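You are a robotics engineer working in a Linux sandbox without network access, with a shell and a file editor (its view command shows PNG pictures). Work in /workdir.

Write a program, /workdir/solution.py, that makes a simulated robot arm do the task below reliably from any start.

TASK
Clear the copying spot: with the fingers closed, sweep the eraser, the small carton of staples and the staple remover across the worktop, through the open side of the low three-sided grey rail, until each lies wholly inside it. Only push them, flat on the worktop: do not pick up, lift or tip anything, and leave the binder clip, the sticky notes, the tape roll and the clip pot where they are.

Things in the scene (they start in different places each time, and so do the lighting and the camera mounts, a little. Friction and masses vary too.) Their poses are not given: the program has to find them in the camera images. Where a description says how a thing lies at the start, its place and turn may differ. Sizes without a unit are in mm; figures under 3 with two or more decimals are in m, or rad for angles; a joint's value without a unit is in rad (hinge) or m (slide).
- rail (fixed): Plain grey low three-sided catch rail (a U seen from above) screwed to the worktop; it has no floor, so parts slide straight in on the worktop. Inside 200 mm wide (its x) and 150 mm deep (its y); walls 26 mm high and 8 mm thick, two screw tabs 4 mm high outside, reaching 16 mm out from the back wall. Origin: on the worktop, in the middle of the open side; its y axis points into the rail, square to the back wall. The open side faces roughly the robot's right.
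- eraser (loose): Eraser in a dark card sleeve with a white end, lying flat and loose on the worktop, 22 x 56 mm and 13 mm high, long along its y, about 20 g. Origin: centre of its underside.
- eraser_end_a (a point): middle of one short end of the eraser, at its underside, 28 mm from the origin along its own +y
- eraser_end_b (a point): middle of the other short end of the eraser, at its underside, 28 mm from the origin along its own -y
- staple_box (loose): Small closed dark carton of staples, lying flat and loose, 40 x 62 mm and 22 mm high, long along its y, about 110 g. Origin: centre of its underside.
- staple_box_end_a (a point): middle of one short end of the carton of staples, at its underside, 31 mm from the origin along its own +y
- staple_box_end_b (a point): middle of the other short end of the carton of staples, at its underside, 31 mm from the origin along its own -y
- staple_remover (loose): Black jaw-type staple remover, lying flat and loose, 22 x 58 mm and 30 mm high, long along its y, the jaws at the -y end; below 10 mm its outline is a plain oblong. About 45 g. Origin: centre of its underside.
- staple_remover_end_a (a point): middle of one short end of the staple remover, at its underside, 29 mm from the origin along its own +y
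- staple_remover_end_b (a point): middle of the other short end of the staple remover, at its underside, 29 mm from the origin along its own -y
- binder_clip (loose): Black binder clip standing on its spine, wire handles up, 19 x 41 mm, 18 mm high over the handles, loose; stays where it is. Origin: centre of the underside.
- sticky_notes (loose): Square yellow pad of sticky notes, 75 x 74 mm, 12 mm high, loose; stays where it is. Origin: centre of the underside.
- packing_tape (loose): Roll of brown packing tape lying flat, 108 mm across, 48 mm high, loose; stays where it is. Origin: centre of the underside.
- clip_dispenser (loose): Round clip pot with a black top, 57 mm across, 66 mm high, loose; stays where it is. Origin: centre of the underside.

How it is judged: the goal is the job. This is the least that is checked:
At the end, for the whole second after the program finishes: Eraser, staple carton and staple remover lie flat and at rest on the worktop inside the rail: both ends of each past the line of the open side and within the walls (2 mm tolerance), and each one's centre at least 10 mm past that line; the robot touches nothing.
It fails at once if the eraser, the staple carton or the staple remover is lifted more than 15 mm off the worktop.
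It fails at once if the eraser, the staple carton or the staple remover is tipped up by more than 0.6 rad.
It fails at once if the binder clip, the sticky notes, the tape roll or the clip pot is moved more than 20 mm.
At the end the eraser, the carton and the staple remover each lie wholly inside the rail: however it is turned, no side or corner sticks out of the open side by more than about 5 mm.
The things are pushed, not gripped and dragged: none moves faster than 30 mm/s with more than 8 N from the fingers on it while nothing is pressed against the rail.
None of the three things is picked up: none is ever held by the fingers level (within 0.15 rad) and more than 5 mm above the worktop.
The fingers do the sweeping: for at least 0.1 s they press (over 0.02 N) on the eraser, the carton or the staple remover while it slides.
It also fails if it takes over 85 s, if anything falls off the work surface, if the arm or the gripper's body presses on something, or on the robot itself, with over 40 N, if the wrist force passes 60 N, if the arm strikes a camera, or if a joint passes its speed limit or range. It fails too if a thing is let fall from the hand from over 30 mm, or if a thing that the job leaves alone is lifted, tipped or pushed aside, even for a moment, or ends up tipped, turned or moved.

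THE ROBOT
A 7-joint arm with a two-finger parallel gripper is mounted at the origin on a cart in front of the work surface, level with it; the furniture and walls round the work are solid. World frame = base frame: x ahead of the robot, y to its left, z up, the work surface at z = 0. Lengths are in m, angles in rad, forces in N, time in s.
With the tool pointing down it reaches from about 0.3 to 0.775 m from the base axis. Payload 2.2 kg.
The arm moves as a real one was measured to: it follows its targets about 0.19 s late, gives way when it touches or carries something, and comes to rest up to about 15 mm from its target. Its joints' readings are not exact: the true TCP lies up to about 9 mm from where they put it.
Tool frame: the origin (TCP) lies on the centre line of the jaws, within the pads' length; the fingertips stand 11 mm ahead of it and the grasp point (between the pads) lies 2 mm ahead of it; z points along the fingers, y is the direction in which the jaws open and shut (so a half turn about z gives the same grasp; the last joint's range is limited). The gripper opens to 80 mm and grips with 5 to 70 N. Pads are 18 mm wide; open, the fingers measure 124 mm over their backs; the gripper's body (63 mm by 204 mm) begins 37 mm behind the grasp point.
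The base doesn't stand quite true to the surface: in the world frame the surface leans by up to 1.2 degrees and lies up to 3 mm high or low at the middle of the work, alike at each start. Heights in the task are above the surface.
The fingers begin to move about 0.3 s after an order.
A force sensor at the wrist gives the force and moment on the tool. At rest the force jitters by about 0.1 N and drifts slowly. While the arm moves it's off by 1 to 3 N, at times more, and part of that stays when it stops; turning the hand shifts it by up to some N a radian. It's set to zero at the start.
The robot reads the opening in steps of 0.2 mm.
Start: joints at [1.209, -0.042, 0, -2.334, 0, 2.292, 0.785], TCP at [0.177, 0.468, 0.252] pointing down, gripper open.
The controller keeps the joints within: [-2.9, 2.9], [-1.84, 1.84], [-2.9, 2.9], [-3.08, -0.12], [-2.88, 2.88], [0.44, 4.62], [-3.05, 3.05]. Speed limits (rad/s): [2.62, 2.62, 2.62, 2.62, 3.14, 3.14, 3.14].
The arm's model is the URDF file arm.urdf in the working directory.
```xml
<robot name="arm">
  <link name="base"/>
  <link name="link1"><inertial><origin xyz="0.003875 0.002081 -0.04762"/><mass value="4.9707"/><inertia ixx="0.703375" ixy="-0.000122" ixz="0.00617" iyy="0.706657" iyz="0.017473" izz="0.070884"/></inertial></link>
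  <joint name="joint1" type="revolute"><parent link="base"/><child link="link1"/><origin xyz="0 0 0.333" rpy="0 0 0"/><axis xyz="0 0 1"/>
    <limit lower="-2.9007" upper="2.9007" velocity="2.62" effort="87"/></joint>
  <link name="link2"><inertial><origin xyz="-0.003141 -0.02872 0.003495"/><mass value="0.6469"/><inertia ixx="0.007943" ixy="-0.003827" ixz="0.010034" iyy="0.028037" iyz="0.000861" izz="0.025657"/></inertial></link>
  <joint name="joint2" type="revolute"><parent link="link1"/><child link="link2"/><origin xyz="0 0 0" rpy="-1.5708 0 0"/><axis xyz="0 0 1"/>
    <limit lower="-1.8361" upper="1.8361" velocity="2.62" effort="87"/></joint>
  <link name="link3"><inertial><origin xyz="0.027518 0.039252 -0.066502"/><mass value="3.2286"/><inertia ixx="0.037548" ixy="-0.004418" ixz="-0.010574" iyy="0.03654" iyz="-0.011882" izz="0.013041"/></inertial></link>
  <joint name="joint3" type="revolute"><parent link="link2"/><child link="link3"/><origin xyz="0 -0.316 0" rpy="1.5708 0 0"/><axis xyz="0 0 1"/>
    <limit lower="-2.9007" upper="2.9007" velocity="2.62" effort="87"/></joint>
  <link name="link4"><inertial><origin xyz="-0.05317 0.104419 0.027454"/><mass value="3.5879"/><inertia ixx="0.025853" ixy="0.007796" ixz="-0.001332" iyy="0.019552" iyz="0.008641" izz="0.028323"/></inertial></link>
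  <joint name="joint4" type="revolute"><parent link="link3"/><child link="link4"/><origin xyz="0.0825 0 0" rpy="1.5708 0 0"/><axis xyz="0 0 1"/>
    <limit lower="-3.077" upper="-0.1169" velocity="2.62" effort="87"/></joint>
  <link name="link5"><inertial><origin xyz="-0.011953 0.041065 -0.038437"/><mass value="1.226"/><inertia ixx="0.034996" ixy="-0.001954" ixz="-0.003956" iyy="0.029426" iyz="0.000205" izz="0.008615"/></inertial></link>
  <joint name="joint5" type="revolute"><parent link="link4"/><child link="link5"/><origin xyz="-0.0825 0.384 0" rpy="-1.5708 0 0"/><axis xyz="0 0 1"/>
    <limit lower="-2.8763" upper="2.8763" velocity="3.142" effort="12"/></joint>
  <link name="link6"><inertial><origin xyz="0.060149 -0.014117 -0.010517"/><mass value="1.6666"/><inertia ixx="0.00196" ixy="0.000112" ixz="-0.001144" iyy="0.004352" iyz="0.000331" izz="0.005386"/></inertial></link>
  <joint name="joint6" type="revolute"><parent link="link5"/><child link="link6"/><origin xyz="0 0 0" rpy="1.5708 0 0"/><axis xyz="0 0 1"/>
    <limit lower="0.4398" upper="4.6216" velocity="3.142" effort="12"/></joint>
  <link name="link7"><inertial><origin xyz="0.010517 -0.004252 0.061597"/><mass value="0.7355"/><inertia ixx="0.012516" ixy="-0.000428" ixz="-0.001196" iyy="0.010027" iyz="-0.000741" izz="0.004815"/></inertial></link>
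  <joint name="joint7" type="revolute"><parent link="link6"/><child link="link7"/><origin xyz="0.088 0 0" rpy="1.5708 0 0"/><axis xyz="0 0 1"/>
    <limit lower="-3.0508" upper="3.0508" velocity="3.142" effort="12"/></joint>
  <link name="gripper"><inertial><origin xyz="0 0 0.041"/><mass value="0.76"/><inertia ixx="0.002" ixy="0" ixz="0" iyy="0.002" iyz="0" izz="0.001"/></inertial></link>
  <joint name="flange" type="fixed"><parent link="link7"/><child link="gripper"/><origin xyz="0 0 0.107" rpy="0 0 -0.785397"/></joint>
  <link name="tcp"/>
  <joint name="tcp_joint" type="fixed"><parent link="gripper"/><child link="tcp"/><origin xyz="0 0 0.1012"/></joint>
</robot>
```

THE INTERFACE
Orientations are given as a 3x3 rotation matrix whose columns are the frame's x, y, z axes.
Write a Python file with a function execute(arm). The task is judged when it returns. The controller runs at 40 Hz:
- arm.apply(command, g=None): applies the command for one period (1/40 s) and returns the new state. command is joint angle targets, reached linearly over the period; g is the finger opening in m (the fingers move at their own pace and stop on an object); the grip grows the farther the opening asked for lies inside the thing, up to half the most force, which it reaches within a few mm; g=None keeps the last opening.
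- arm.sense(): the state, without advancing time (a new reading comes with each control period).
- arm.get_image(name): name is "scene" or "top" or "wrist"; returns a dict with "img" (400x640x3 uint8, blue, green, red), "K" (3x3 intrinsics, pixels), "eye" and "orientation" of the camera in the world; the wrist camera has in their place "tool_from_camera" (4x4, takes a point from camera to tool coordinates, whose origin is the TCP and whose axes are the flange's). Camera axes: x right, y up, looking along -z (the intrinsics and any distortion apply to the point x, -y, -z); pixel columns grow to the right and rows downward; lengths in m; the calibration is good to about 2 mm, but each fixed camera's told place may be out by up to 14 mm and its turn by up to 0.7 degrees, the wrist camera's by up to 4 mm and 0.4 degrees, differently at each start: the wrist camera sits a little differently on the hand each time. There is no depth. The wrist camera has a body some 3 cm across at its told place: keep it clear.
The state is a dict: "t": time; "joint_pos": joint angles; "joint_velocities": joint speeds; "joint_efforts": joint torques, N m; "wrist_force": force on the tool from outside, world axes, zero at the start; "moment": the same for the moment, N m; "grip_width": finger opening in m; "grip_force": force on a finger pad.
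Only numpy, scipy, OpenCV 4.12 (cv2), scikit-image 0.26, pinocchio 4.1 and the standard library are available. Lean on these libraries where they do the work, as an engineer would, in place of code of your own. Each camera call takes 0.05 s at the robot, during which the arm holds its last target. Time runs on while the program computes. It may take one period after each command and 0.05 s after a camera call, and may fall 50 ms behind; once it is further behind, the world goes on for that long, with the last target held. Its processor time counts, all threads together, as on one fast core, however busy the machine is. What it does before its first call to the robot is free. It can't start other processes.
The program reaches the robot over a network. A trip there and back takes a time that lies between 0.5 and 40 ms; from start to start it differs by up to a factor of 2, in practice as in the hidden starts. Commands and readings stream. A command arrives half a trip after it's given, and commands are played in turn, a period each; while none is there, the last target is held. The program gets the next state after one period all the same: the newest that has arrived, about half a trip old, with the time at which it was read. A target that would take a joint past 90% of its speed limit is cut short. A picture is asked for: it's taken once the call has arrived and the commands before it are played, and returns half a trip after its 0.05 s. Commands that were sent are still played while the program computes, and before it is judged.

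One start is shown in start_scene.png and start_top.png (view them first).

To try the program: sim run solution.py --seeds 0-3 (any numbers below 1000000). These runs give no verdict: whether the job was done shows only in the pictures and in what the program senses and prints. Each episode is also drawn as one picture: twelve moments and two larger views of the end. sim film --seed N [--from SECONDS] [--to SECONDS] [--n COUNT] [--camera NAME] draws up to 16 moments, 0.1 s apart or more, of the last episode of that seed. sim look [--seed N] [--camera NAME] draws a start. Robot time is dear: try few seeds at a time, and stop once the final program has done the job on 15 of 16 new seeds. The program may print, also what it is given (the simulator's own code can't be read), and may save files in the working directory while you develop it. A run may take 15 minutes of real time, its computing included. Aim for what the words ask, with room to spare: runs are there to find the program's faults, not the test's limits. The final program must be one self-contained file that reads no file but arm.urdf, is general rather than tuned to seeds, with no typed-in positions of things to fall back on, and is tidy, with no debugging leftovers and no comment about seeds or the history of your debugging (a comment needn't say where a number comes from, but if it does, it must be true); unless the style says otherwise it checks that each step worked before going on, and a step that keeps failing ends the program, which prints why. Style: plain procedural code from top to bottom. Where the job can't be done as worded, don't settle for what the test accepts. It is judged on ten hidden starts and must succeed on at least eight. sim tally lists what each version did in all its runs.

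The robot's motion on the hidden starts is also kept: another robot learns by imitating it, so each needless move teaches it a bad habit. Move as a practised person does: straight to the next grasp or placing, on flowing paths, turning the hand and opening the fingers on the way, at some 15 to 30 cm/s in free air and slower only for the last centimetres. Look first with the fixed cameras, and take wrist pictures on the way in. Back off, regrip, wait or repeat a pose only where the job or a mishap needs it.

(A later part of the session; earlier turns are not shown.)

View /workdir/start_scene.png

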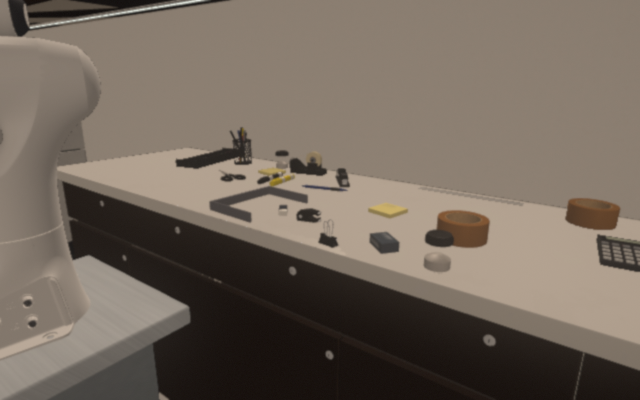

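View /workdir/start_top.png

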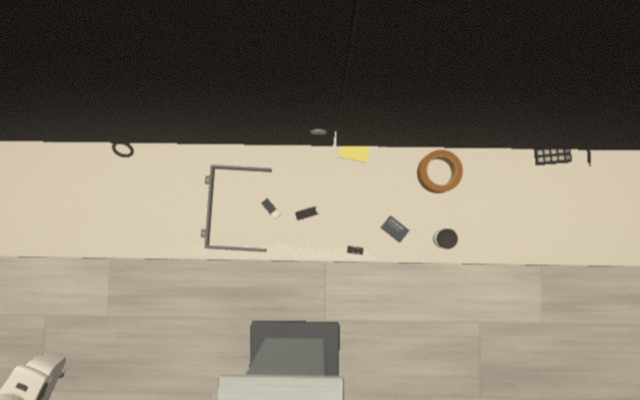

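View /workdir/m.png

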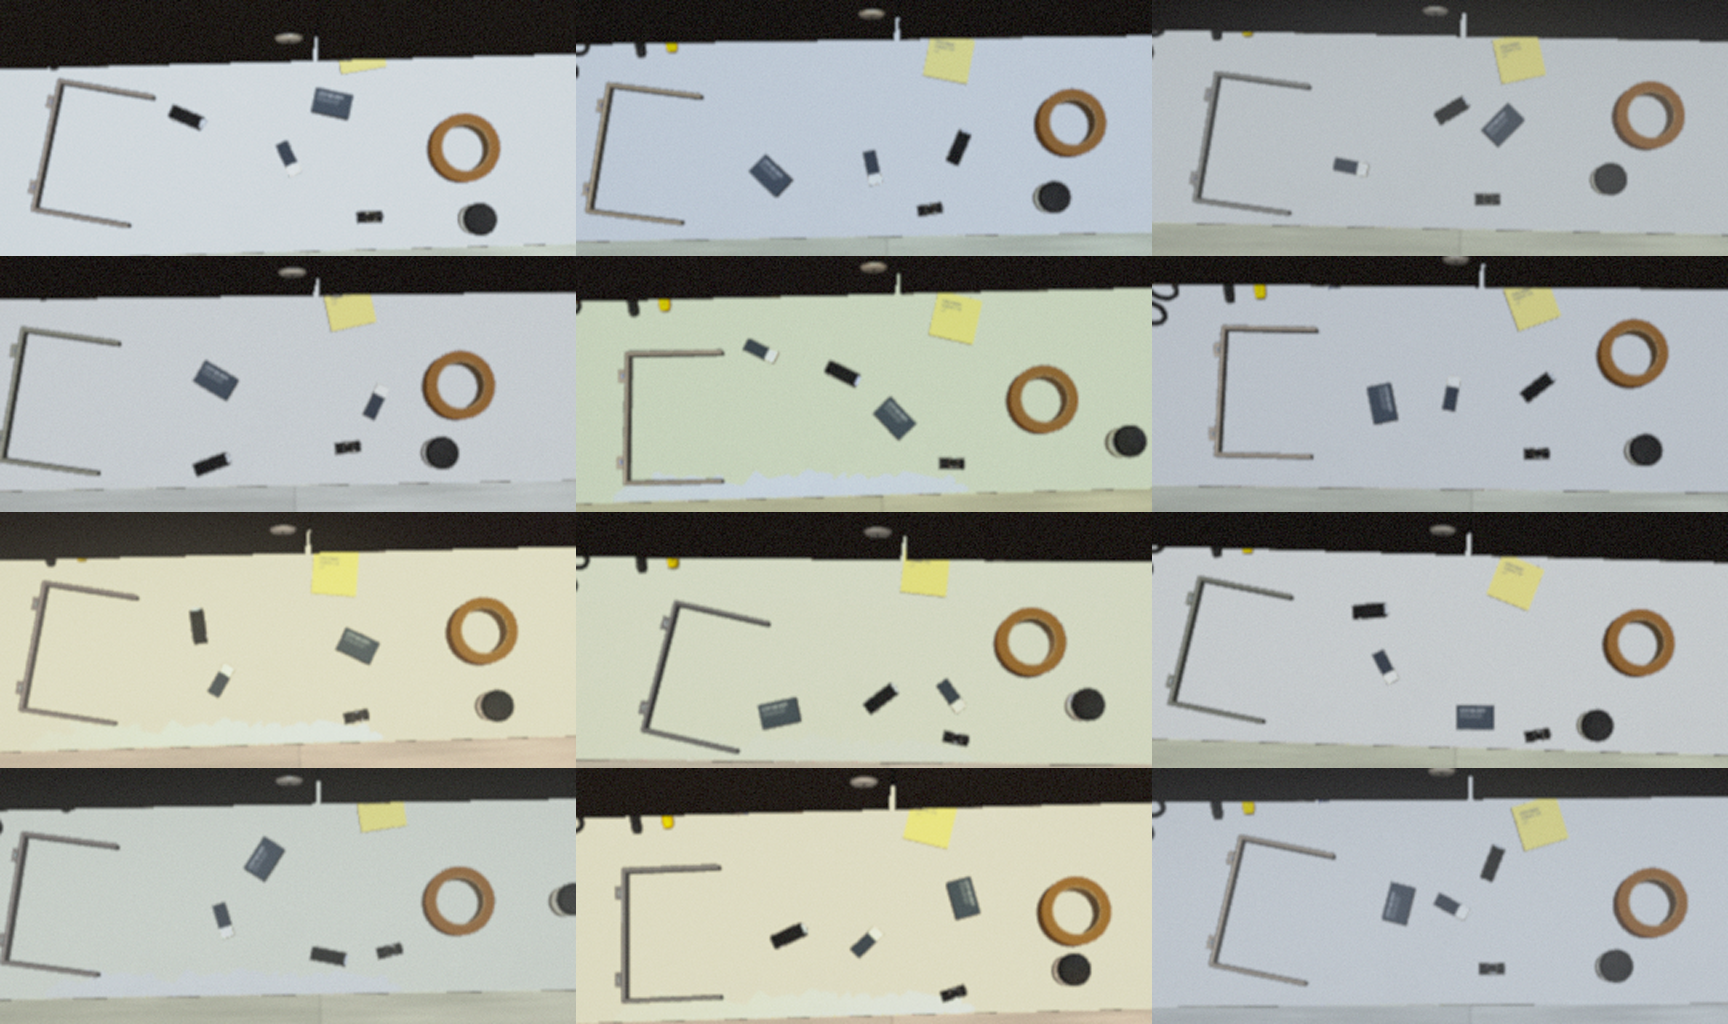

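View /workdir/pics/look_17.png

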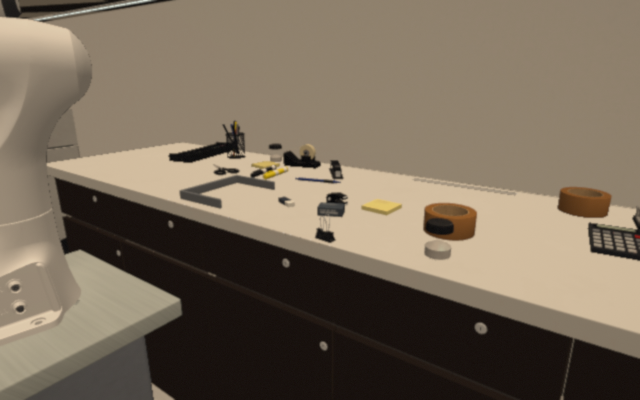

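```bash
cd /workdir; cat > t.py <<'E'
import pickle,numpy as np,cv2
d=pickle.load(open('data/cap0.pkl','rb'))['top']
K,e,R=d['K'],d['eye'],d['orientation']
# rectify
s=0.001
xs=0.82-np.arange(380)*s; ys=0.45-np.arange(950)*s
Y,X=np.meshgrid(ys,xs)
P=(np.stack([X,Y,0*X+0.01],-1)-e)@R
u=K[0,0]*P[...,0]/-P[...,2]+K[0,2]; v=K[1,1]*-P[...,1]/-P[...,2]+K[1,2]
im=cv2.remap(d['img'],u.astype('f'),v.astype('f'),cv2.INTER_CUBIC)
for y in np.arange(-.4,.41,.1): cv2.putText(im,'%.1f'%y,(int((.45-y)/s),375),0,.4,(0,0,255)); cv2.line(im,(int((.45-y)/s),0),(int((.45-y)/s),380),(0,0,255))
for x in (.5,.6,.7): cv2.line(im,(0,int((.82-x)/s)),(950,int((.82-x)/s)),(0,0,255))
cv2.imwrite('m.png',im)
E
python3 t.py
```

View /workdir/m.png

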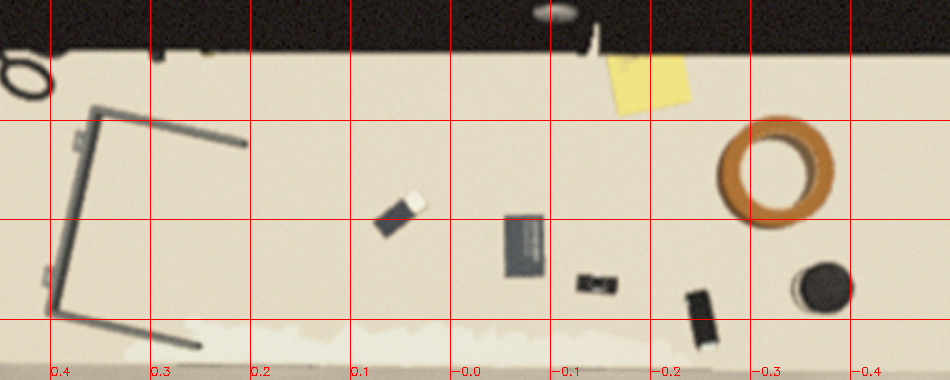

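```bash
cd /workdir; cat > ex1.py <<'E'
import numpy as np, pickle, pinocchio as pin
M=pin.buildModelFromUrdf('arm.urdf'); D=M.createData(); F=M.getFrameId('tcp')
def fk(q):
    pin.framesForwardKinematics(M,D,q); return D.oMf[F].homogeneous.copy()
def rot(yaw,lean=0):
    c,s=np.cos(yaw),np.sin(yaw)
    return np.array([[c,s,0],[s,-c,0],[0,0,-1.]])@pin.exp3(np.array([0,lean,0.]))
def ik(q,p,R):
    q=q.copy()
    for i in range(4):
        T=fk(q); e=np.r_[p-T[:3,3],pin.log3(R@T[:3,:3].T)]
        J=pin.computeFrameJacobian(M,D,q,F,pin.LOCAL_WORLD_ALIGNED)
        J=np.vstack([J,[0,0,.3,0,0,0,0]]); e=np.r_[e,-.3*q[2]]
        q+=np.linalg.solve(J.T@J+1e-5*np.eye(7),J.T@e)
    return q
def execute(arm):
    log=[];pics=[]
    S=dict(q=arm.sense()['joint_pos'].copy()); T=fk(S['q']); S['x']=np.r_[T[:3,3],np.arctan2(T[1,0],T[0,0]),0]
    def step(x,g=None):
        S['q']=ik(S['q'],x[:3],rot(x[3],x[4])); S['x']=x
        s=arm.apply(S['q'],g); log.append((x.copy(),S['q'].copy(),s)); return s
    def move(x,T,g=None,hold=0):
        a=S['x'].copy(); x=np.array(x,float); n=int(T*40)
        for i in range(1,n+1):
            u=i/n; step(a+(x-a)*(10*u**3-15*u**4+6*u**5),g)
        for i in range(int(hold*40)): step(x,g)
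    def pic(n='wrist'):
        s0=arm.sense(); d=arm.get_image(n); d['s0']=s0; d['s']=arm.sense(); d['name']=n; pics.append(d)
    def touch():
        x=S['x'].copy(); f0=np.mean([l[2]['wrist_force'][2] for l in log[-8:]])
        while x[2]>-0.02:
            x=x.copy(); x[2]-=0.015/40; s=step(x)
            if s['wrist_force'][2]-f0>5: break
        print('touch',x[:3].round(4),fk(s['joint_pos'])[:3,3].round(4),s['wrist_force'].round(1)); pic()
    pic('top');pic()
    h=np.pi/2
    move([.55,.28,.18,h,0],2.2,hold=.5); pic()
    move([.58,.1,.18,h,0],1.2,g=0,hold=.6); pic()
    move([.58,-.15,.18,h,0],1.4,hold=.5); pic()
    move([.50,-.30,.09,h,.12],1.2,hold=.5); pic()
    move([.50,-.29,.045,h,.12],.8,hold=.5); pic()
    move([.50,-.29,.09,h,.12],.6)
    move([.68,-.1,.09,h,.12],1.2)
    move([.68,-.1,.03,h,.12],.8,hold=.5); touch()
    move([.68,-.1,.08,h,.12],.6)
    move([.59,-.13,.07,h,.12],.9,hold=.5); pic()
    move([.57,0.0,.07,1.0,.12],1,hold=.5); pic()
    move([.57,0.0,.03,1.0,.12],.7,hold=.5); touch()
    move([.57,0.0,.08,1.0,.12],.6)
    move([.52,0.12,.08,h,.12],.9)
    move([.52,0.12,.03,h,.12],.7,hold=.5); touch()
    move([.52,0.12,.03,h,.12],.4)
    move([.62,0.28,.03,h,.12],2,hold=.5); touch()
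    move([.62,0.28,.1,h,.12],.8,hold=.3);pic('top');pic('scene')
    pickle.dump((log,pics),open('data/ex1.pkl','wb'))
E
sim run ex1.py --seeds 0-0
cat > t.py <<'E'
import pickle,numpy as np,cv2
log,pics=pickle.load(open('data/ex1.pkl','rb'))
ims=[p['img'] for p in pics[2:14]]
cv2.imwrite('m.png',np.vstack([np.hstack(ims[i:i+3]) for i in range(0,12,3)]))
for p in pics: print(p['s0']['t'],p['s']['t'],p.keys())
E
python3 t.py; python3 -c "import matplotlib"
```

View /workdir/m.png

```text
seed 0: ran (33.81 s)
  peaks (forces smoothed over 0.04 s; joint_speed as a share of its limit): {'wrist_N': 7.74, 'joint_speed': 0.42}
  printed:
    touch [ 0.68   -0.1     0.0079] [ 0.675  -0.1007  0.0165] [-2.2  0.5  5.8]
    touch [0.57   0.     0.0045] [ 0.5667 -0.0025  0.0129] [-2.   0.1  6.1]
    touch [0.52   0.12   0.0015] [0.5176 0.1169 0.0101] [-3.5 -0.7  8.1]
    touch [ 0.62    0.28   -0.0041] [0.6177 0.2769 0.0096] [-2.8 -1.1  5.4]
seed 0 drawn, picture: /workdir/pics/film_2_0.png
1 run
0.0 0.0667 dict_keys(['img', 'K', 'eye', 'orientation', 's0', 's', 'name'])
0.0667 0.15 dict_keys(['img', 'K', 'tool_from_camera', 's0', 's', 'name'])
2.85 2.9333 dict_keys(['img', 'K', 'tool_from_camera', 's0', 's', 'name'])
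4.7333 4.8167 dict_keys(['img', 'K', 'tool_from_camera', 's0', 's', 'name'])
6.7167 6.8 dict_keys(['img', 'K', 'tool_from_camera', 's0', 's', 'name'])
8.5 8.5833 dict_keys(['img', 'K', 'tool_from_camera', 's0', 's', 'name'])
9.8833 9.975 dict_keys(['img', 'K', 'tool_from_camera', 's0', 's', 'name'])
14.55 14.6333 dict_keys(['img', 'K', 'tool_from_camera', 's0', 's', 'name'])
16.6333 16.7167 dict_keys(['img', 'K', 'tool_from_camera', 's0', 's', 'name'])
18.2167 18.3 dict_keys(['img', 'K', 'tool_from_camera', 's0', 's', 'name'])
21.2 21.2833 dict_keys(['img', 'K', 'tool_from_camera', 's0', 's', 'name'])
25.8833 25.9667 dict_keys(['img', 'K', 'tool_from_camera', 's0', 's', 'name'])
31.1417 31.225 dict_keys(['img', 'K', 'tool_from_camera', 's0', 's', 'name'])
32.325 32.4083 dict_keys(['img', 'K', 'eye', 'orientation', 's0', 's', 'name'])
32.4083 32.4917 dict_keys(['img', 'K', 'eye', 'orientation', 's0', 's', 'name'])
Traceback (most recent call last):
  File "<string>", line 1, in <module>
    import matplotlib
ModuleNotFoundError: No module named 'matplotlib'
```

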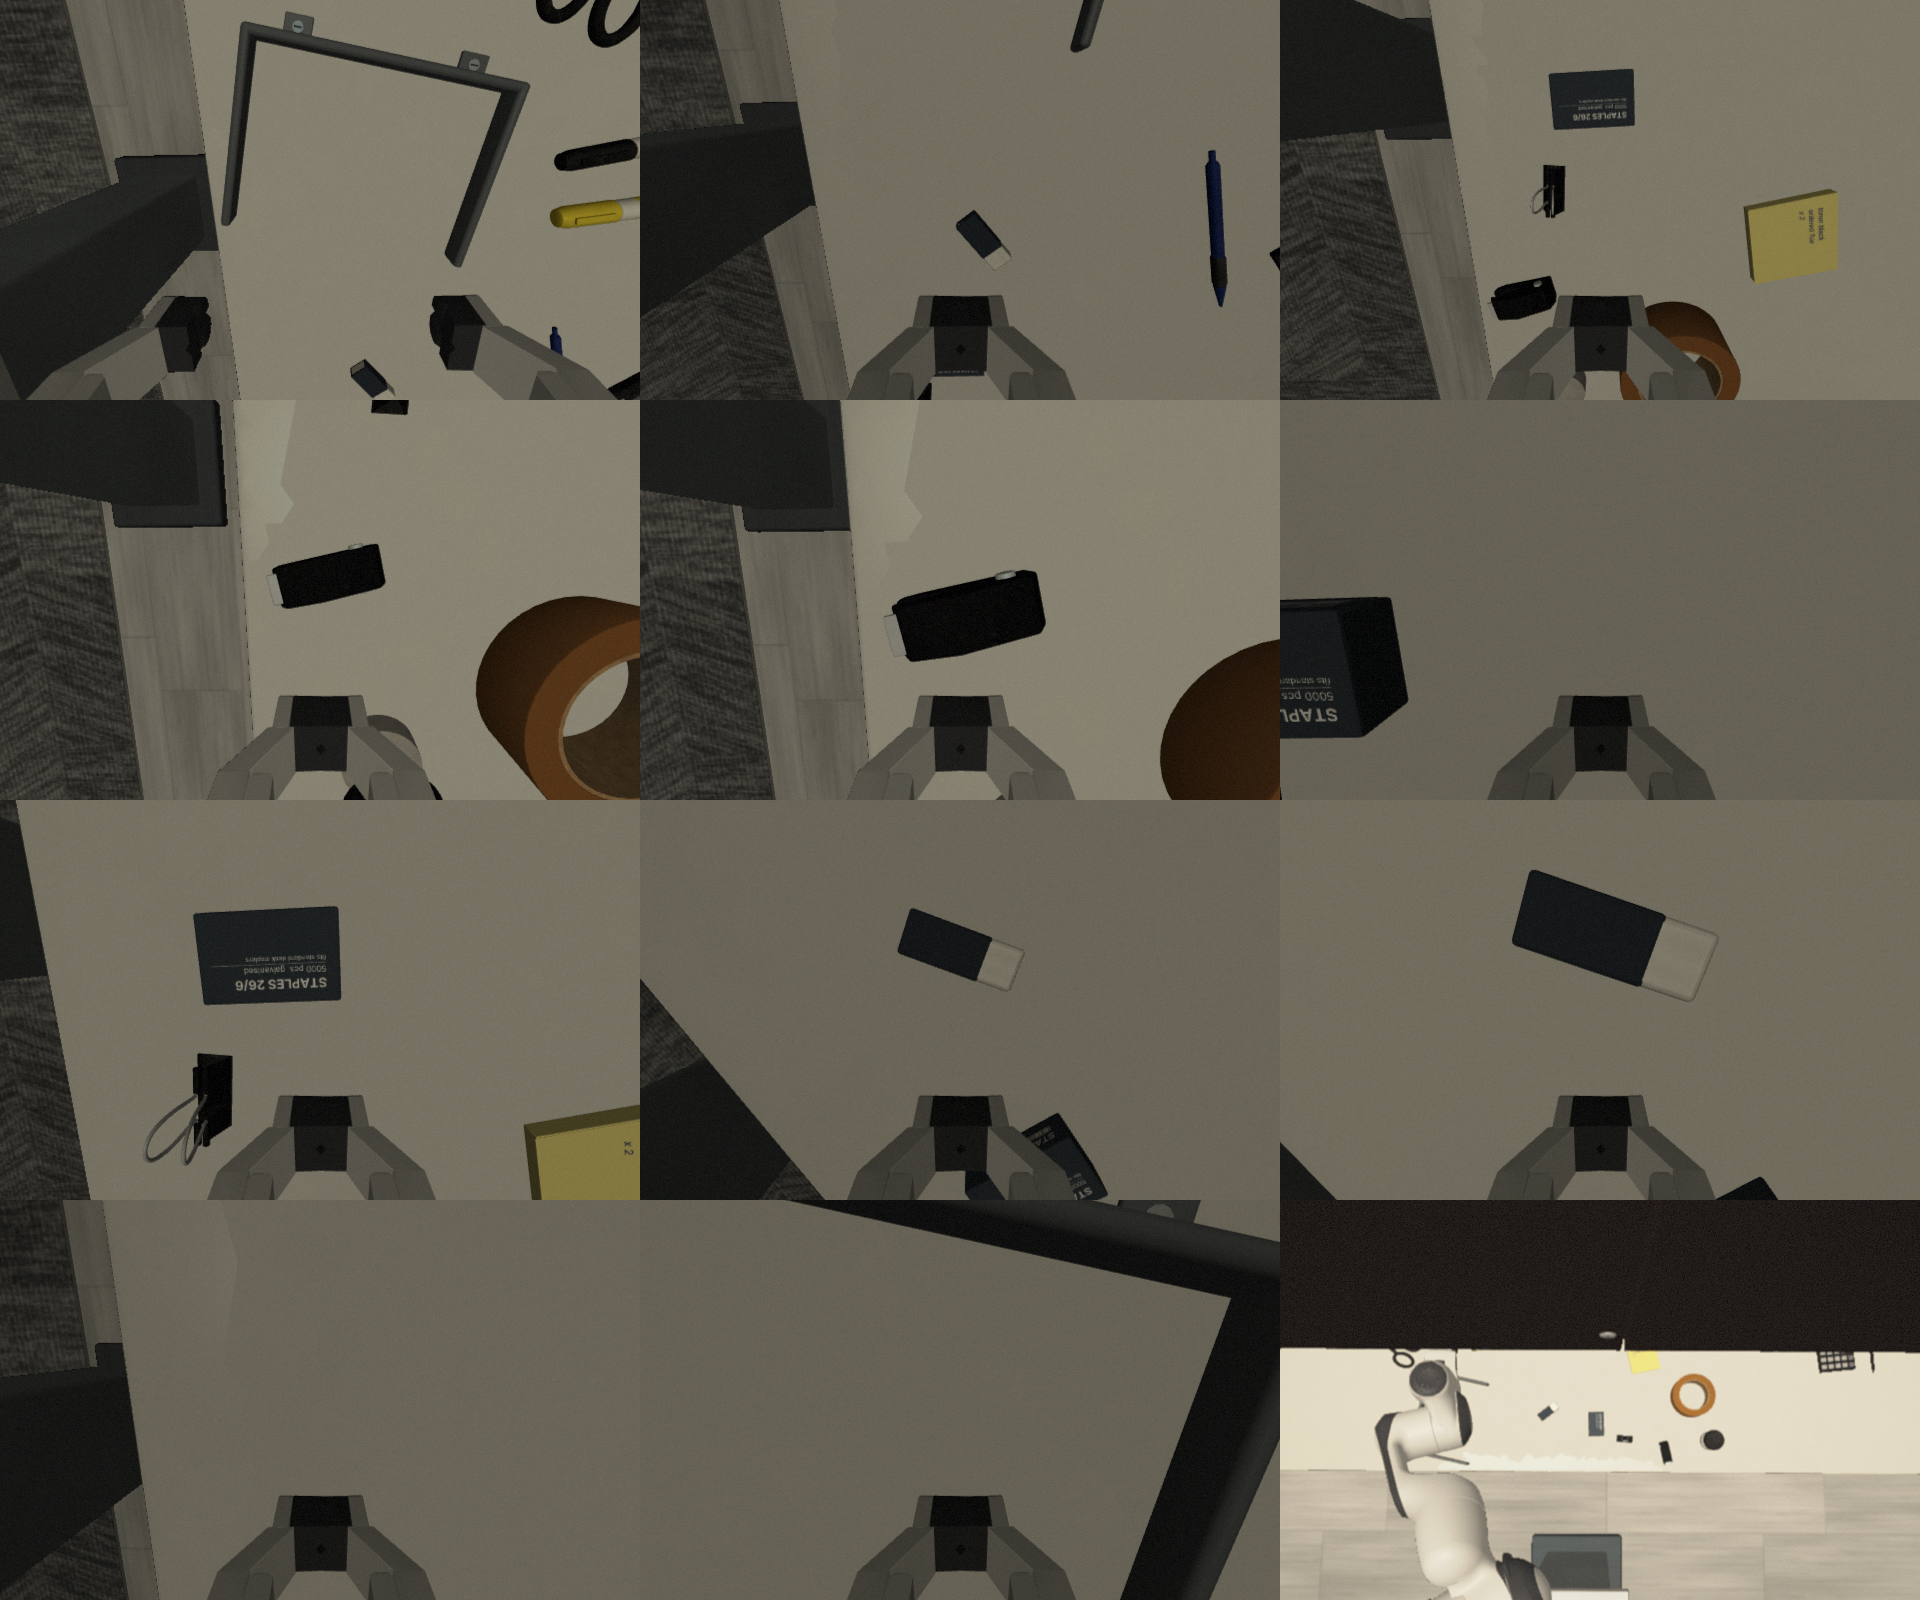

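```bash
cd /workdir; cat > plot.py <<'E'
import numpy as np,cv2
def plot(panels,name='m.png',W=1700,H=220):
    out=[]
    cols=[(0,0,220),(0,150,0),(220,0,0),(0,0,0),(200,0,200),(0,160,200),(160,160,0)]
    for title,t,Y in panels:
        Y=np.asarray(Y,float).reshape(len(t),-1); im=np.full((H,W,3),255,np.uint8)
        lo,hi=np.nanmin(Y),np.nanmax(Y)+1e-9; t=np.asarray(t)
        X=lambda a:(60+(a-t[0])/(t[-1]-t[0])*(W-70)); V=lambda a:H-15-(a-lo)/(hi-lo)*(H-30)
        for k in range(int(t[0])+1,int(t[-1])+1): cv2.line(im,(int(X(k)),0),(int(X(k)),H),(225,)*3); cv2.putText(im,str(k),(int(X(k)),H-2),0,.35,(0,0,0))
        for v in np.linspace(lo,hi,5): cv2.putText(im,'%.3g'%v,(0,int(V(v))),0,.4,(0,0,0)); cv2.line(im,(60,int(V(v))),(W,int(V(v))),(235,)*3)
        if lo<0<hi: cv2.line(im,(60,int(V(0))),(W,int(V(0))),(150,)*3)
        for j in range(Y.shape[1]): cv2.polylines(im,[np.c_[X(t),V(Y[:,j])].astype(np.int32)],False,cols[j%7],1,cv2.LINE_AA)
        cv2.putText(im,title,(70,12),0,.45,(0,0,0)); out.append(im)
    cv2.imwrite(name,np.vstack(out))
E
cat > t.py <<'E'
import pickle,numpy as np,cv2
from ex1 import *
from plot import plot
log,pics=pickle.load(open('data/ex1.pkl','rb'))
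t=np.array([l[2]['t'] for l in log]); qc=np.array([l[1] for l in log]); q=np.array([l[2]['joint_pos'] for l in log])
f=np.array([l[2]['wrist_force'] for l in log])
qd=np.array([np.interp(t-.19,t,qc[:,j]) for j in range(7)]).T
P=np.array([fk(a)[:3,3] for a in q]); Pd=np.array([fk(a)[:3,3] for a in qd])
Re=np.array([pin.log3(fk(a)[:3,:3]@fk(b)[:3,:3].T) for a,b in zip(q,qd)])
plot([('pos',t,P),('err mm',t,(P-Pd)*1e3),('rot',t,Re),('qerr 1-4',t,(q-qd)[:,:4]*1e3),('qerr5-7',t,(q-qd)[:,4:]*1e3),('qv',t,np.gradient(qd,t,axis=0)),('f',t,f)])
print(np.unique(np.diff(t).round(3),return_counts=True))
cv2.imwrite('m2.png',np.hstack([cv2.resize(cv2.convertScaleAbs(pics[2]['img'][250:,60:260],alpha=2),None,fx=4,fy=4),cv2.resize(cv2.convertScaleAbs(pics[11]['img'][250:,220:420],alpha=2),None,fx=4,fy=4)]))
E
python3 t.py
```

View /workdir/m.png

View /workdir/m2.png

View /workdir/pics/film_2_0.png

```text
(array([0.025, 0.108, 0.117]), array([1238,   10,    1]))
```

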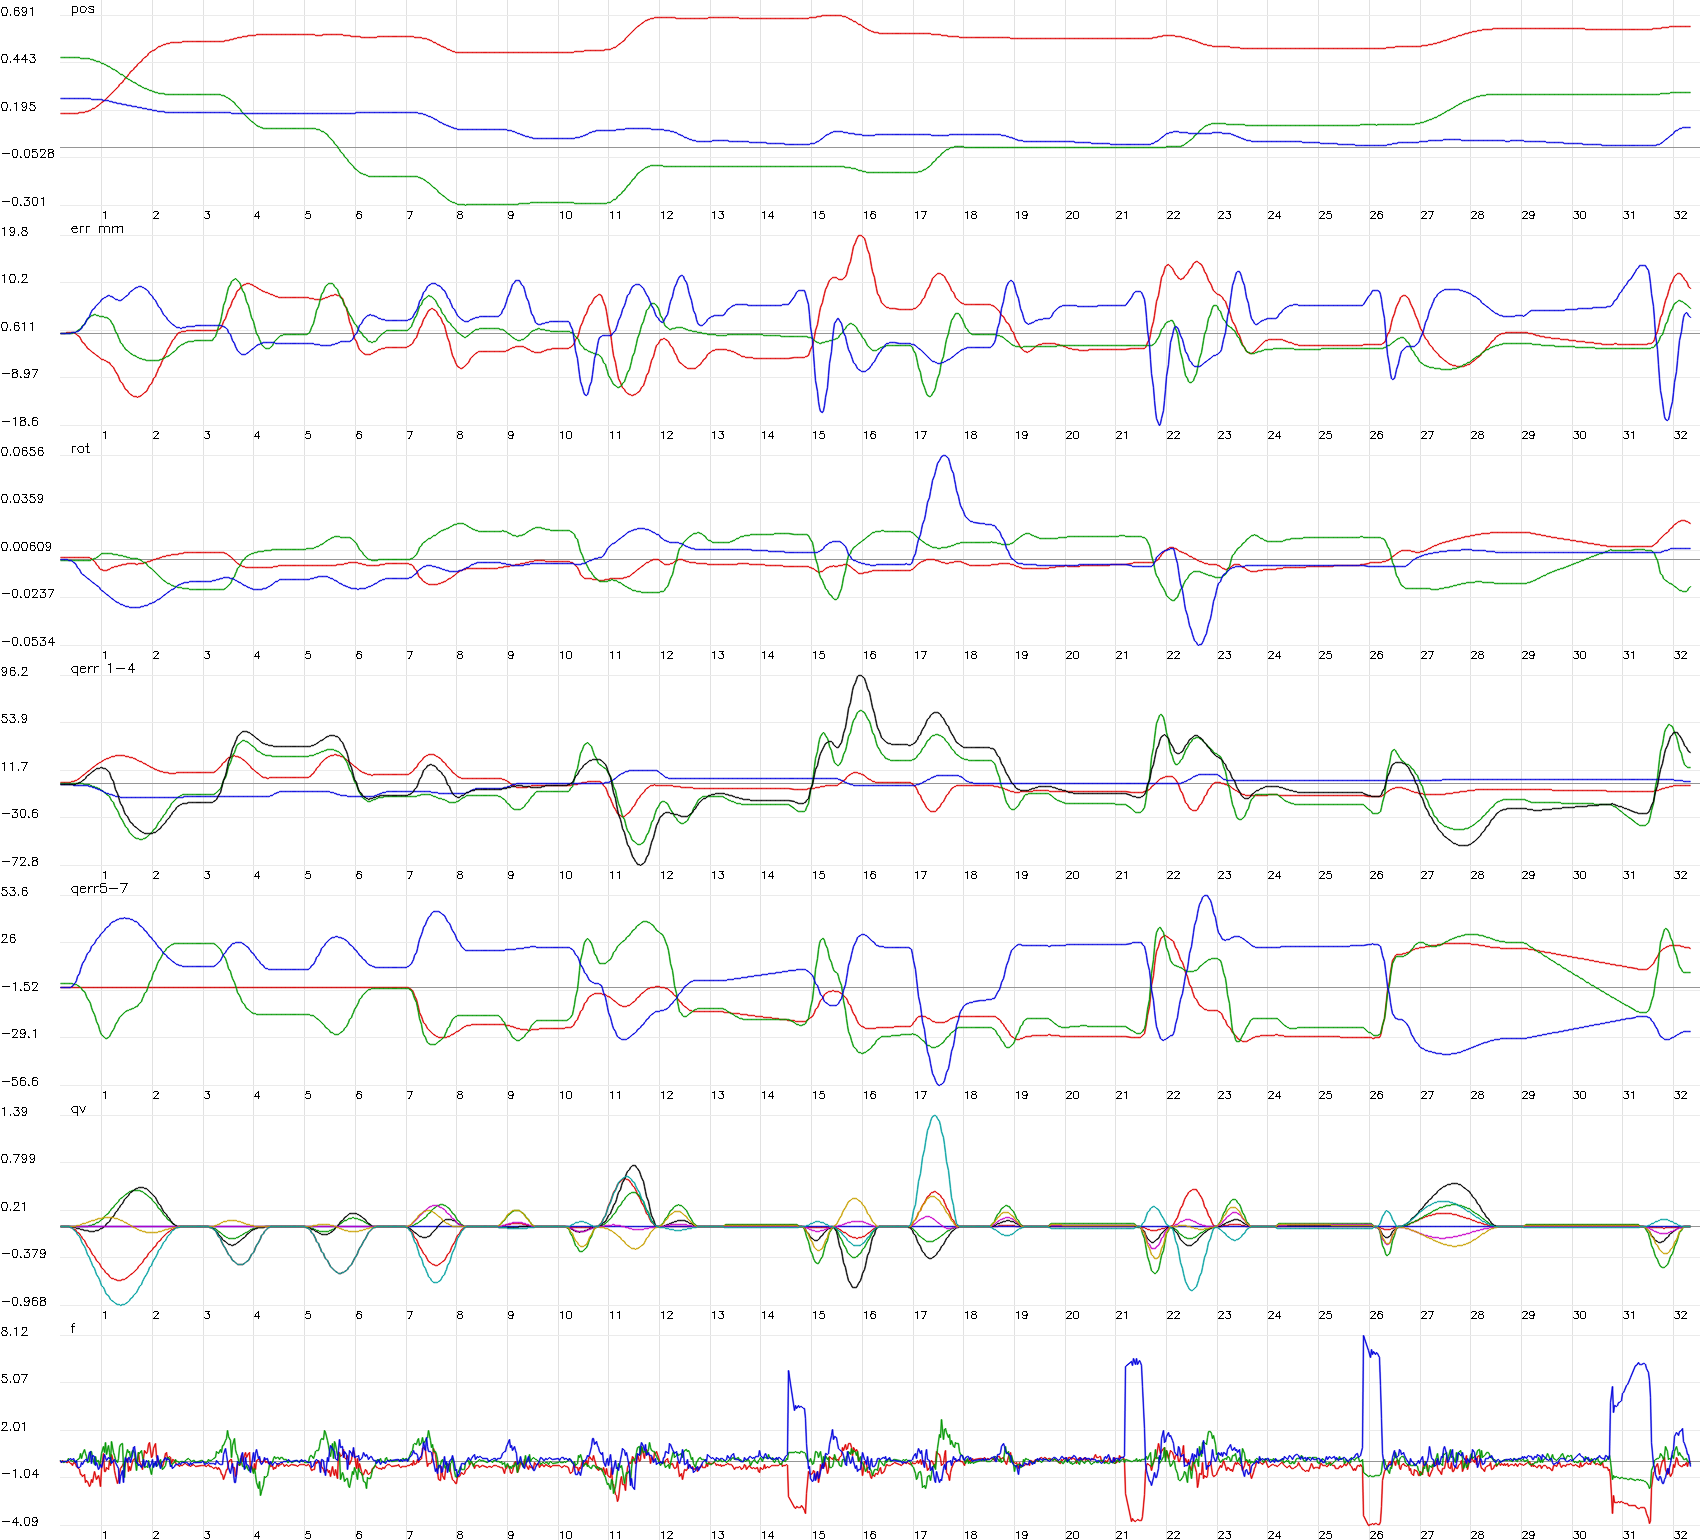

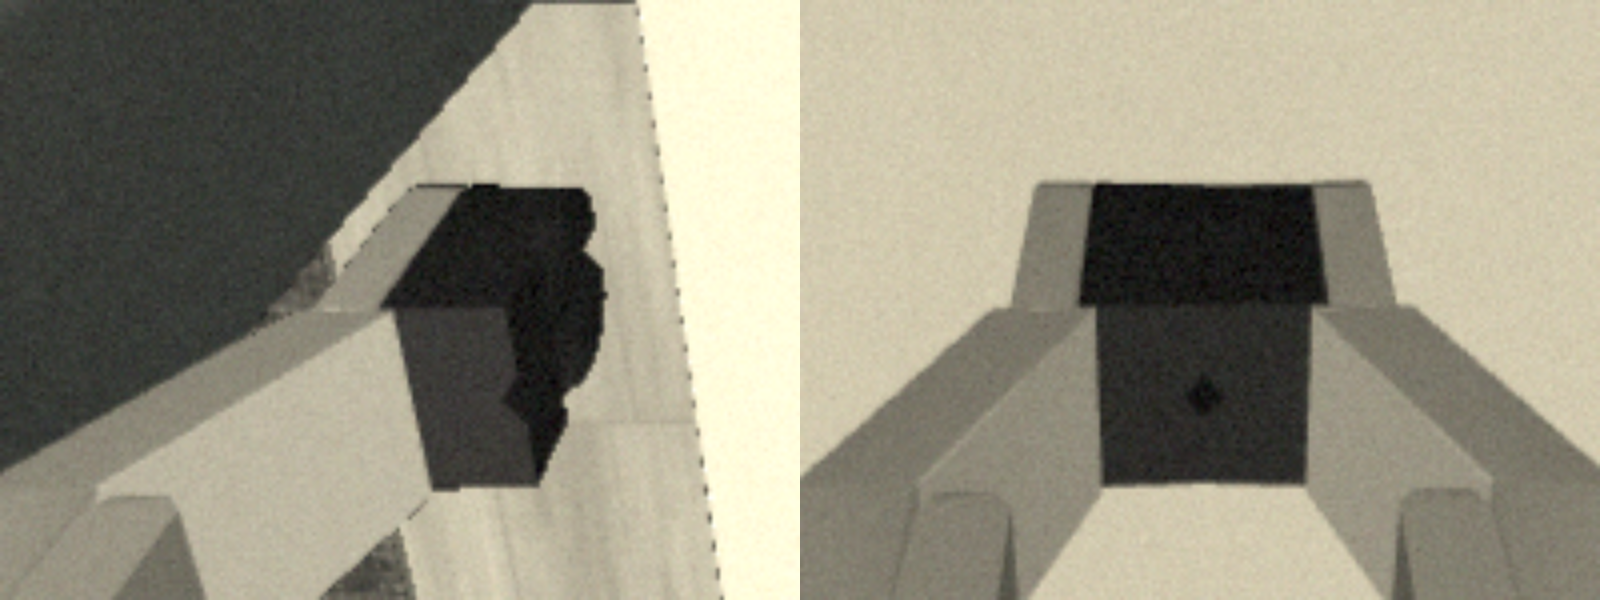

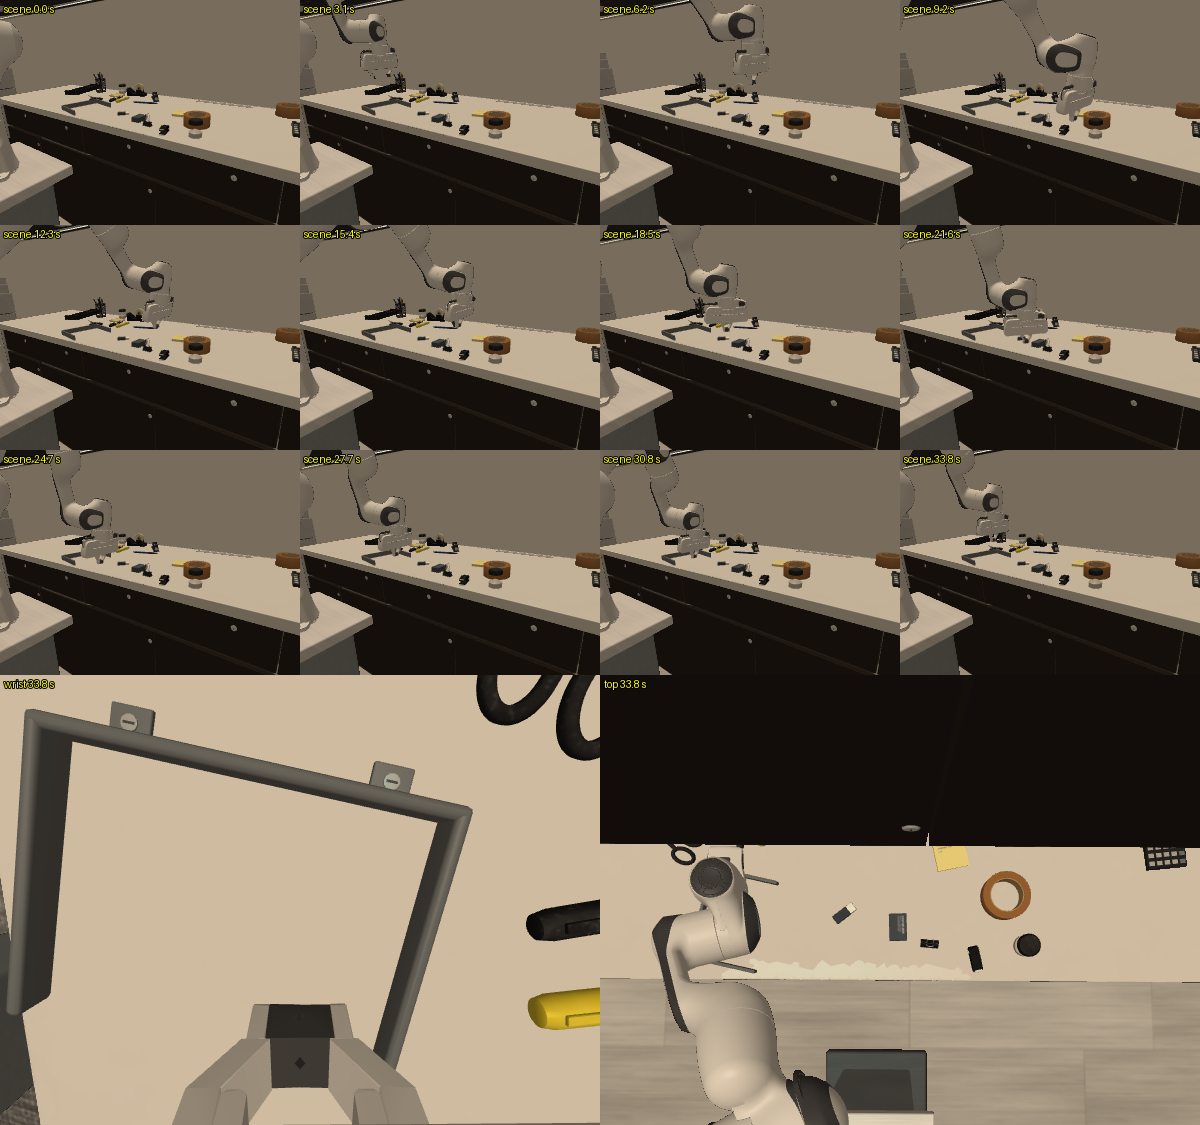

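```bash
cd /workdir; cat > t.py <<'E'
import pickle,numpy as np,cv2
from ex1 import *
from plot import plot
from scipy.optimize import least_squares
from scipy.signal import savgol_filter
np.set_printoptions(precision=3,suppress=True,linewidth=150)
log,pics=pickle.load(open('data/ex1.pkl','rb'))
t=np.array([l[2]['t'] for l in log]); qc=np.array([l[1] for l in log]); q=np.array([l[2]['joint_pos'] for l in log])
v=np.array([l[2]['joint_velocities'] for l in log]); tau=np.array([l[2]['joint_efforts'] for l in log]);f=np.array([l[2]['wrist_force'] for l in log])
g=np.array([pin.computeGeneralizedGravity(M,D,a).copy() for a in q])
J=np.array([pin.computeFrameJacobian(M,D,a,F,pin.LOCAL_WORLD_ALIGNED) for a in q])
vv=np.gradient(q,t,axis=0); a=np.gradient(savgol_filter(v,5,2,axis=0),t,axis=0)
Ma=np.array([pin.rnea(M,D,q[i],v[i],a[i])for i in range(len(t))])-g
plot([('tau-g %d'%j,t,np.c_[(tau-g)[:,j],np.tanh(v[:,j]*50),Ma[:,j]]) for j in range(7)])
ok=f[:,2]<2.5
# position regression
for dl in (0,.025,.05,.075,.1):
  qd=np.array([np.interp(t-dl,t,qc[:,j]) for j in range(7)]).T
  e=qd-q
  def res(p,ret=False):
    Kq,Dq,fr=p[:7],p[7:14],p[14:21]; Kx=np.repeat(p[21:23],3); Dx=np.repeat(p[23:25],3)
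    Kp=np.einsum('nij,i,nik->njk',J,Kx,J)+np.diag(Kq); Kd=np.einsum('nij,i,nik->njk',J,Dx,J)+np.diag(Dq)
    r=np.einsum('njk,nk->nj',Kp,e)-np.einsum('njk,nk->nj',Kd,v)-Ma-p[25:32]*a-fr*np.tanh(v/.01)
    w=(np.abs(v)>.02)&ok[:,None]
    return np.r_[(r*w).ravel(),(p[21]-750)*1,(p[:7]-[40,30,50,25,35,25,10])*.1,p[25:32]]
  p0=np.r_[40,30,50,25,35,25,10,4,6,5,5,3,2,1,np.ones(7),750,15,37,2,np.zeros(7)]
  r=least_squares(res,p0); print(dl,r.cost); print(r.x[:21].reshape(3,7),r.x[21:])
print(np.std(q[1:5],axis=0)*1e3)
E
python3 t.py
```

View /workdir/m.png

```text
0 3520.425553481538
[[-88.856  -4.742 136.37   27.978  19.425  89.763 -12.271]
 [-19.921  -7.437 -17.292   6.476   3.652  14.685  -2.363]
 [  1.215   1.895   3.989   2.625   0.508   2.167  -0.451]] [738.938 -14.894 135.628  -3.701   2.255   2.75    2.937   2.437  -0.281   0.602  -0.368]
0.025 2419.472229271908
[[-50.957  19.043 119.073  18.202  18.296  88.049 -16.771]
 [-11.415  -0.698 -16.776   3.954   3.12   13.069  -2.935]
 [  1.347   2.207   3.398   2.239   0.467   2.004  -0.587]] [742.16  -19.869 123.351  -4.451   2.395   2.941   2.396   1.68   -0.301   0.489  -0.378]
0.05 1557.2188653111991
[[-13.634  41.167 100.729   4.677  17.553  84.576 -19.598]
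 [ -4.552   4.94  -15.1     0.882   2.691  11.182  -3.061]
 [  1.396   2.44    2.737   1.8     0.439   1.792  -0.686]] [744.737 -25.879 110.879  -5.142   2.277   2.86    1.939   0.983  -0.304   0.362  -0.321]
0.075 951.184651699971
[[ 15.625  53.916  81.253 -10.364  17.841  79.832 -19.617]
 [ -0.501   8.025 -12.105  -2.061   2.421   9.184  -2.682]
 [  1.327   2.463   2.007   1.35    0.441   1.566  -0.717]] [746.632 -31.55   98.315  -5.452   1.865   2.401   1.581   0.427  -0.288   0.241  -0.206]
0.1 601.2609061030707
[[ 32.762  54.656  62.088 -24.36   19.283  74.834 -16.768]
 [  0.813   8.527  -7.792  -4.26    2.222   7.226  -1.963]
 [  1.158   2.264   1.276   0.935   0.477   1.378  -0.668]] [747.843 -34.847  85.067  -5.107   1.253   1.665   1.302   0.051  -0.264   0.14   -0.073]
[0.001 0.001 0.006 0.001 0.002 0.    0.001]
```

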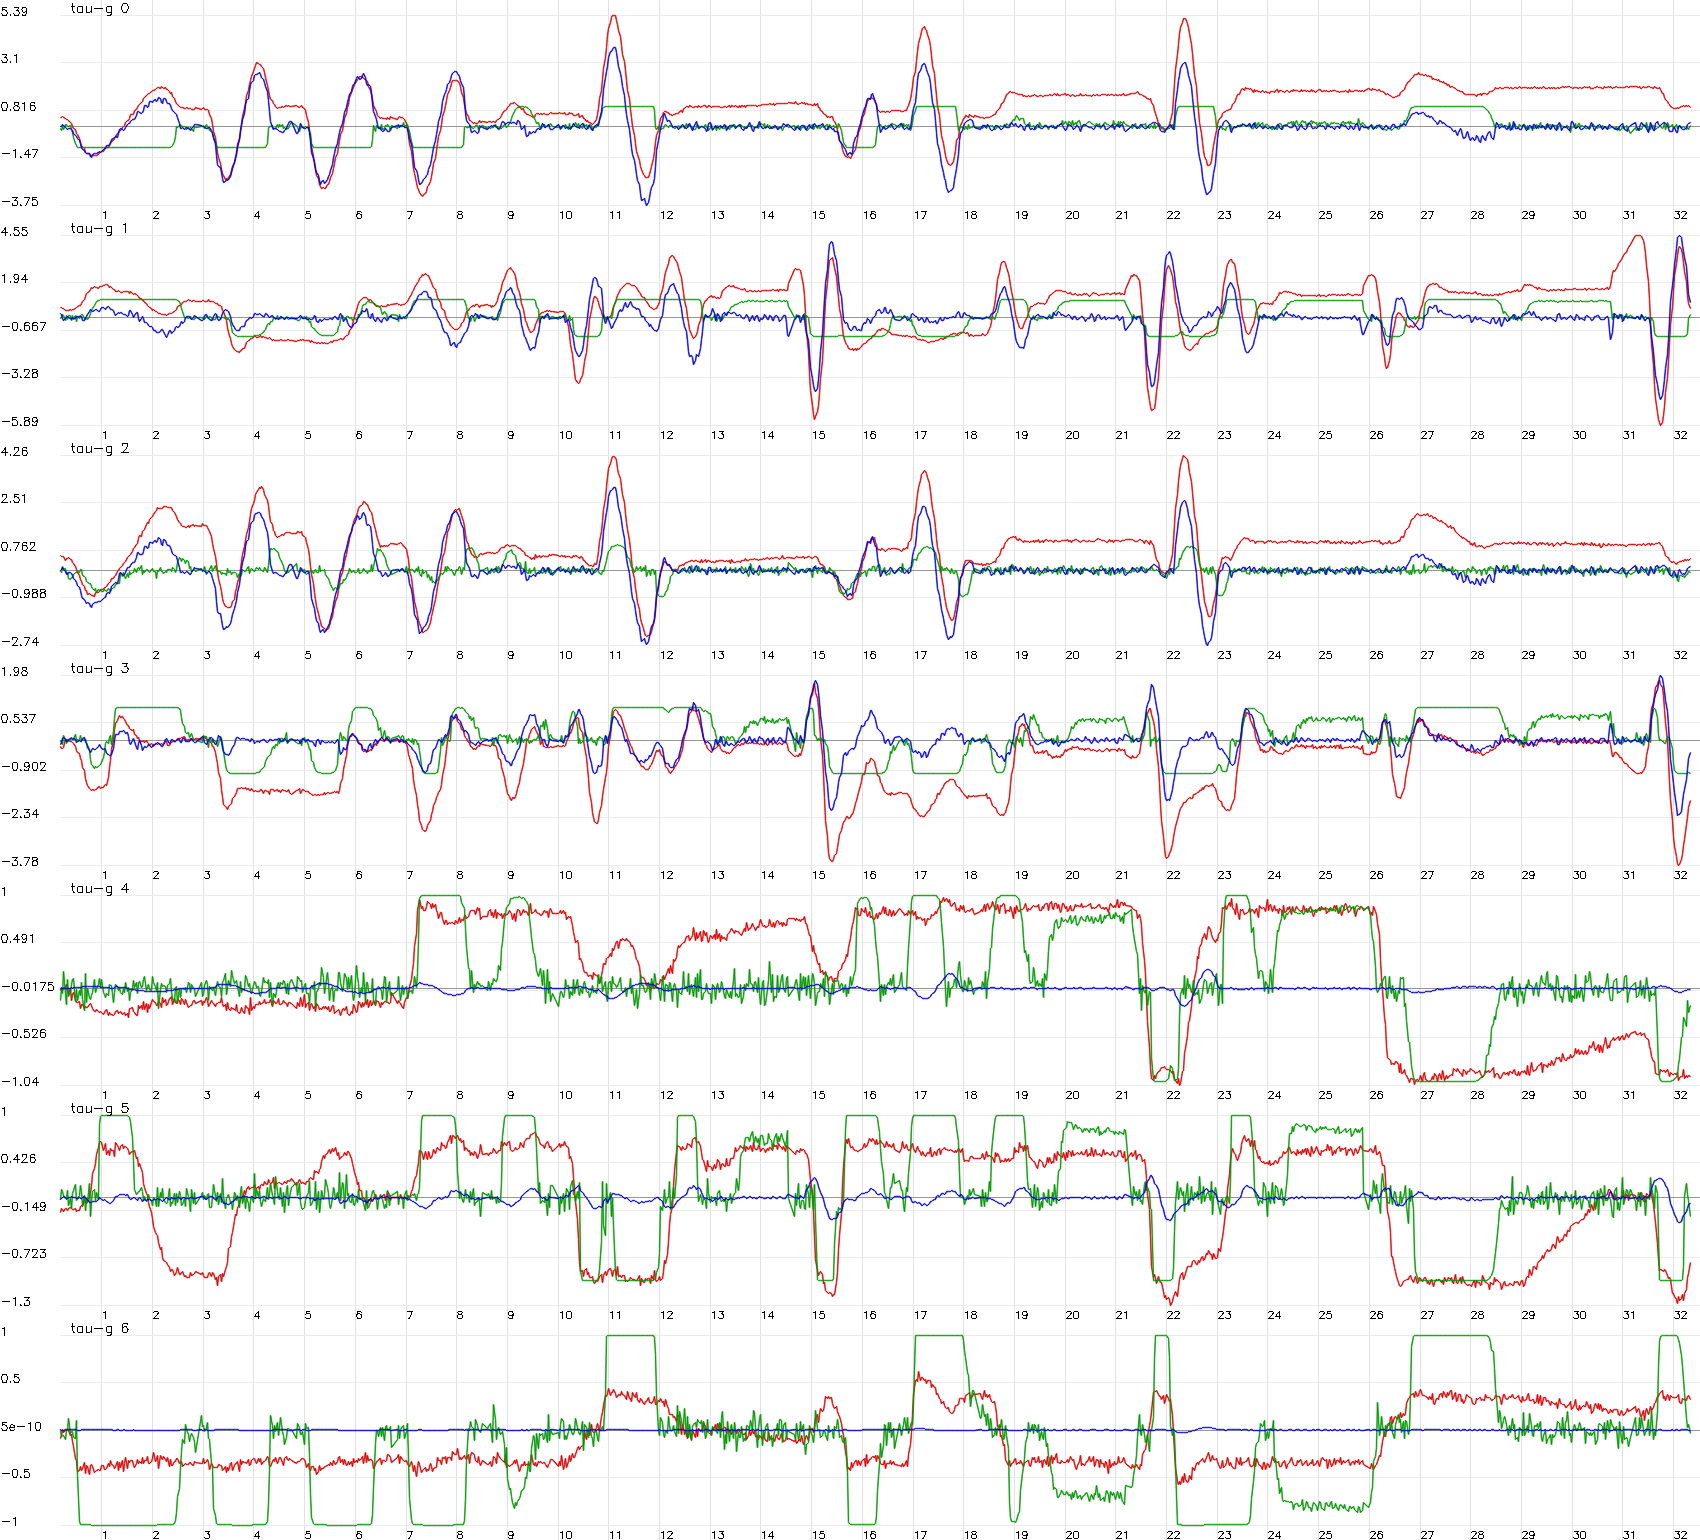

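```bash
cd /workdir; cat >> t.py <<'E'
print('---')
y=tau-g
tt=np.arange(0,t[-1],.001); qq=np.array([np.interp(tt,t,qc[:,j]) for j in range(7)]).T
from scipy.signal import lfilter
def mk(dl,T):
    al=np.exp(-.001/max(T,1e-5)); z=lfilter([1-al],[1,-al],qq-qq[0],axis=0)+qq[0]
    return np.array([np.interp(t-dl,tt,z[:,j]) for j in range(7)]).T
def res(p):
    e=mk(p[32],p[33])-q
    Kq,Dq,off=p[:7],p[7:14],p[14:21]; Kx=np.repeat(p[21:23],3); Dx=np.repeat(p[23:25],3)
    Kp=np.einsum('nij,i,nik->njk',J,Kx,J)+np.diag(Kq); Kd=np.einsum('nij,i,nik->njk',J,Dx,J)+np.diag(Dq)
    r=np.einsum('njk,nk->nj',Kp,e)-np.einsum('njk,nk->nj',Kd,v)+off-y-p[25:32]*a
    return r.ravel()
p0=np.r_[40,30,50,25,35,25,10,4,6,5,5,3,2,1,np.zeros(7),750,15,37,2,np.zeros(7),.05,.05]
r=least_squares(res,p0,loss='soft_l1',f_scale=.1,x_scale='jac'); print(r.cost); print(r.x[:21].reshape(3,7),r.x[21:]); R=r.fun.reshape(-1,7); print(R.std(0))
for j in range(7):
    w=(np.abs(v[:,j])>.02)&ok
    A=np.c_[np.sign(v[:,j]),v[:,j],a[:,j],np.ones(len(t))][w]; c=np.linalg.lstsq(A,(y-Ma)[w,j],rcond=None)[0]; print(j,c,np.std(A@c-(y-Ma)[w,j]))
E
sed -i 's/^for dl in (0,.025,.05,.075,.1)/for dl in ()/' t.py; python3 t.py
```

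```text
[0.001 0.001 0.006 0.001 0.002 0.    0.001]
---
67.63707530342529
[[48.866 44.993 58.155 17.134 36.415 28.764 12.464]
 [ 6.337  8.73   3.88   4.107  3.657  1.654  1.288]
 [ 0.633 -0.003  0.463 -0.315 -0.085 -0.105 -0.036]] [357.07    3.209  28.53    0.196  -0.138  -0.077  -0.088   0.005  -0.142  -0.003   0.023   0.057   0.051]
[0.268 0.134 0.198 0.171 0.123 0.191 0.089]
0 [0.785 0.21  0.14  0.82 ] 0.35947375211869137
1 [ 1.256 -0.476  0.14   0.077] 0.20711127094906165
2 [ 0.534  3.532 -0.12   0.685] 0.2729850139675792
3 [ 0.752  0.266  0.153 -0.826] 0.11141891901972703
4 [ 0.88  -0.065  0.042 -0.039] 0.0369108477201937
5 [ 0.775  0.057  0.036 -0.202] 0.0543115488229523
6 [ 0.342  0.034  0.038 -0.001] 0.03621204707793929
```

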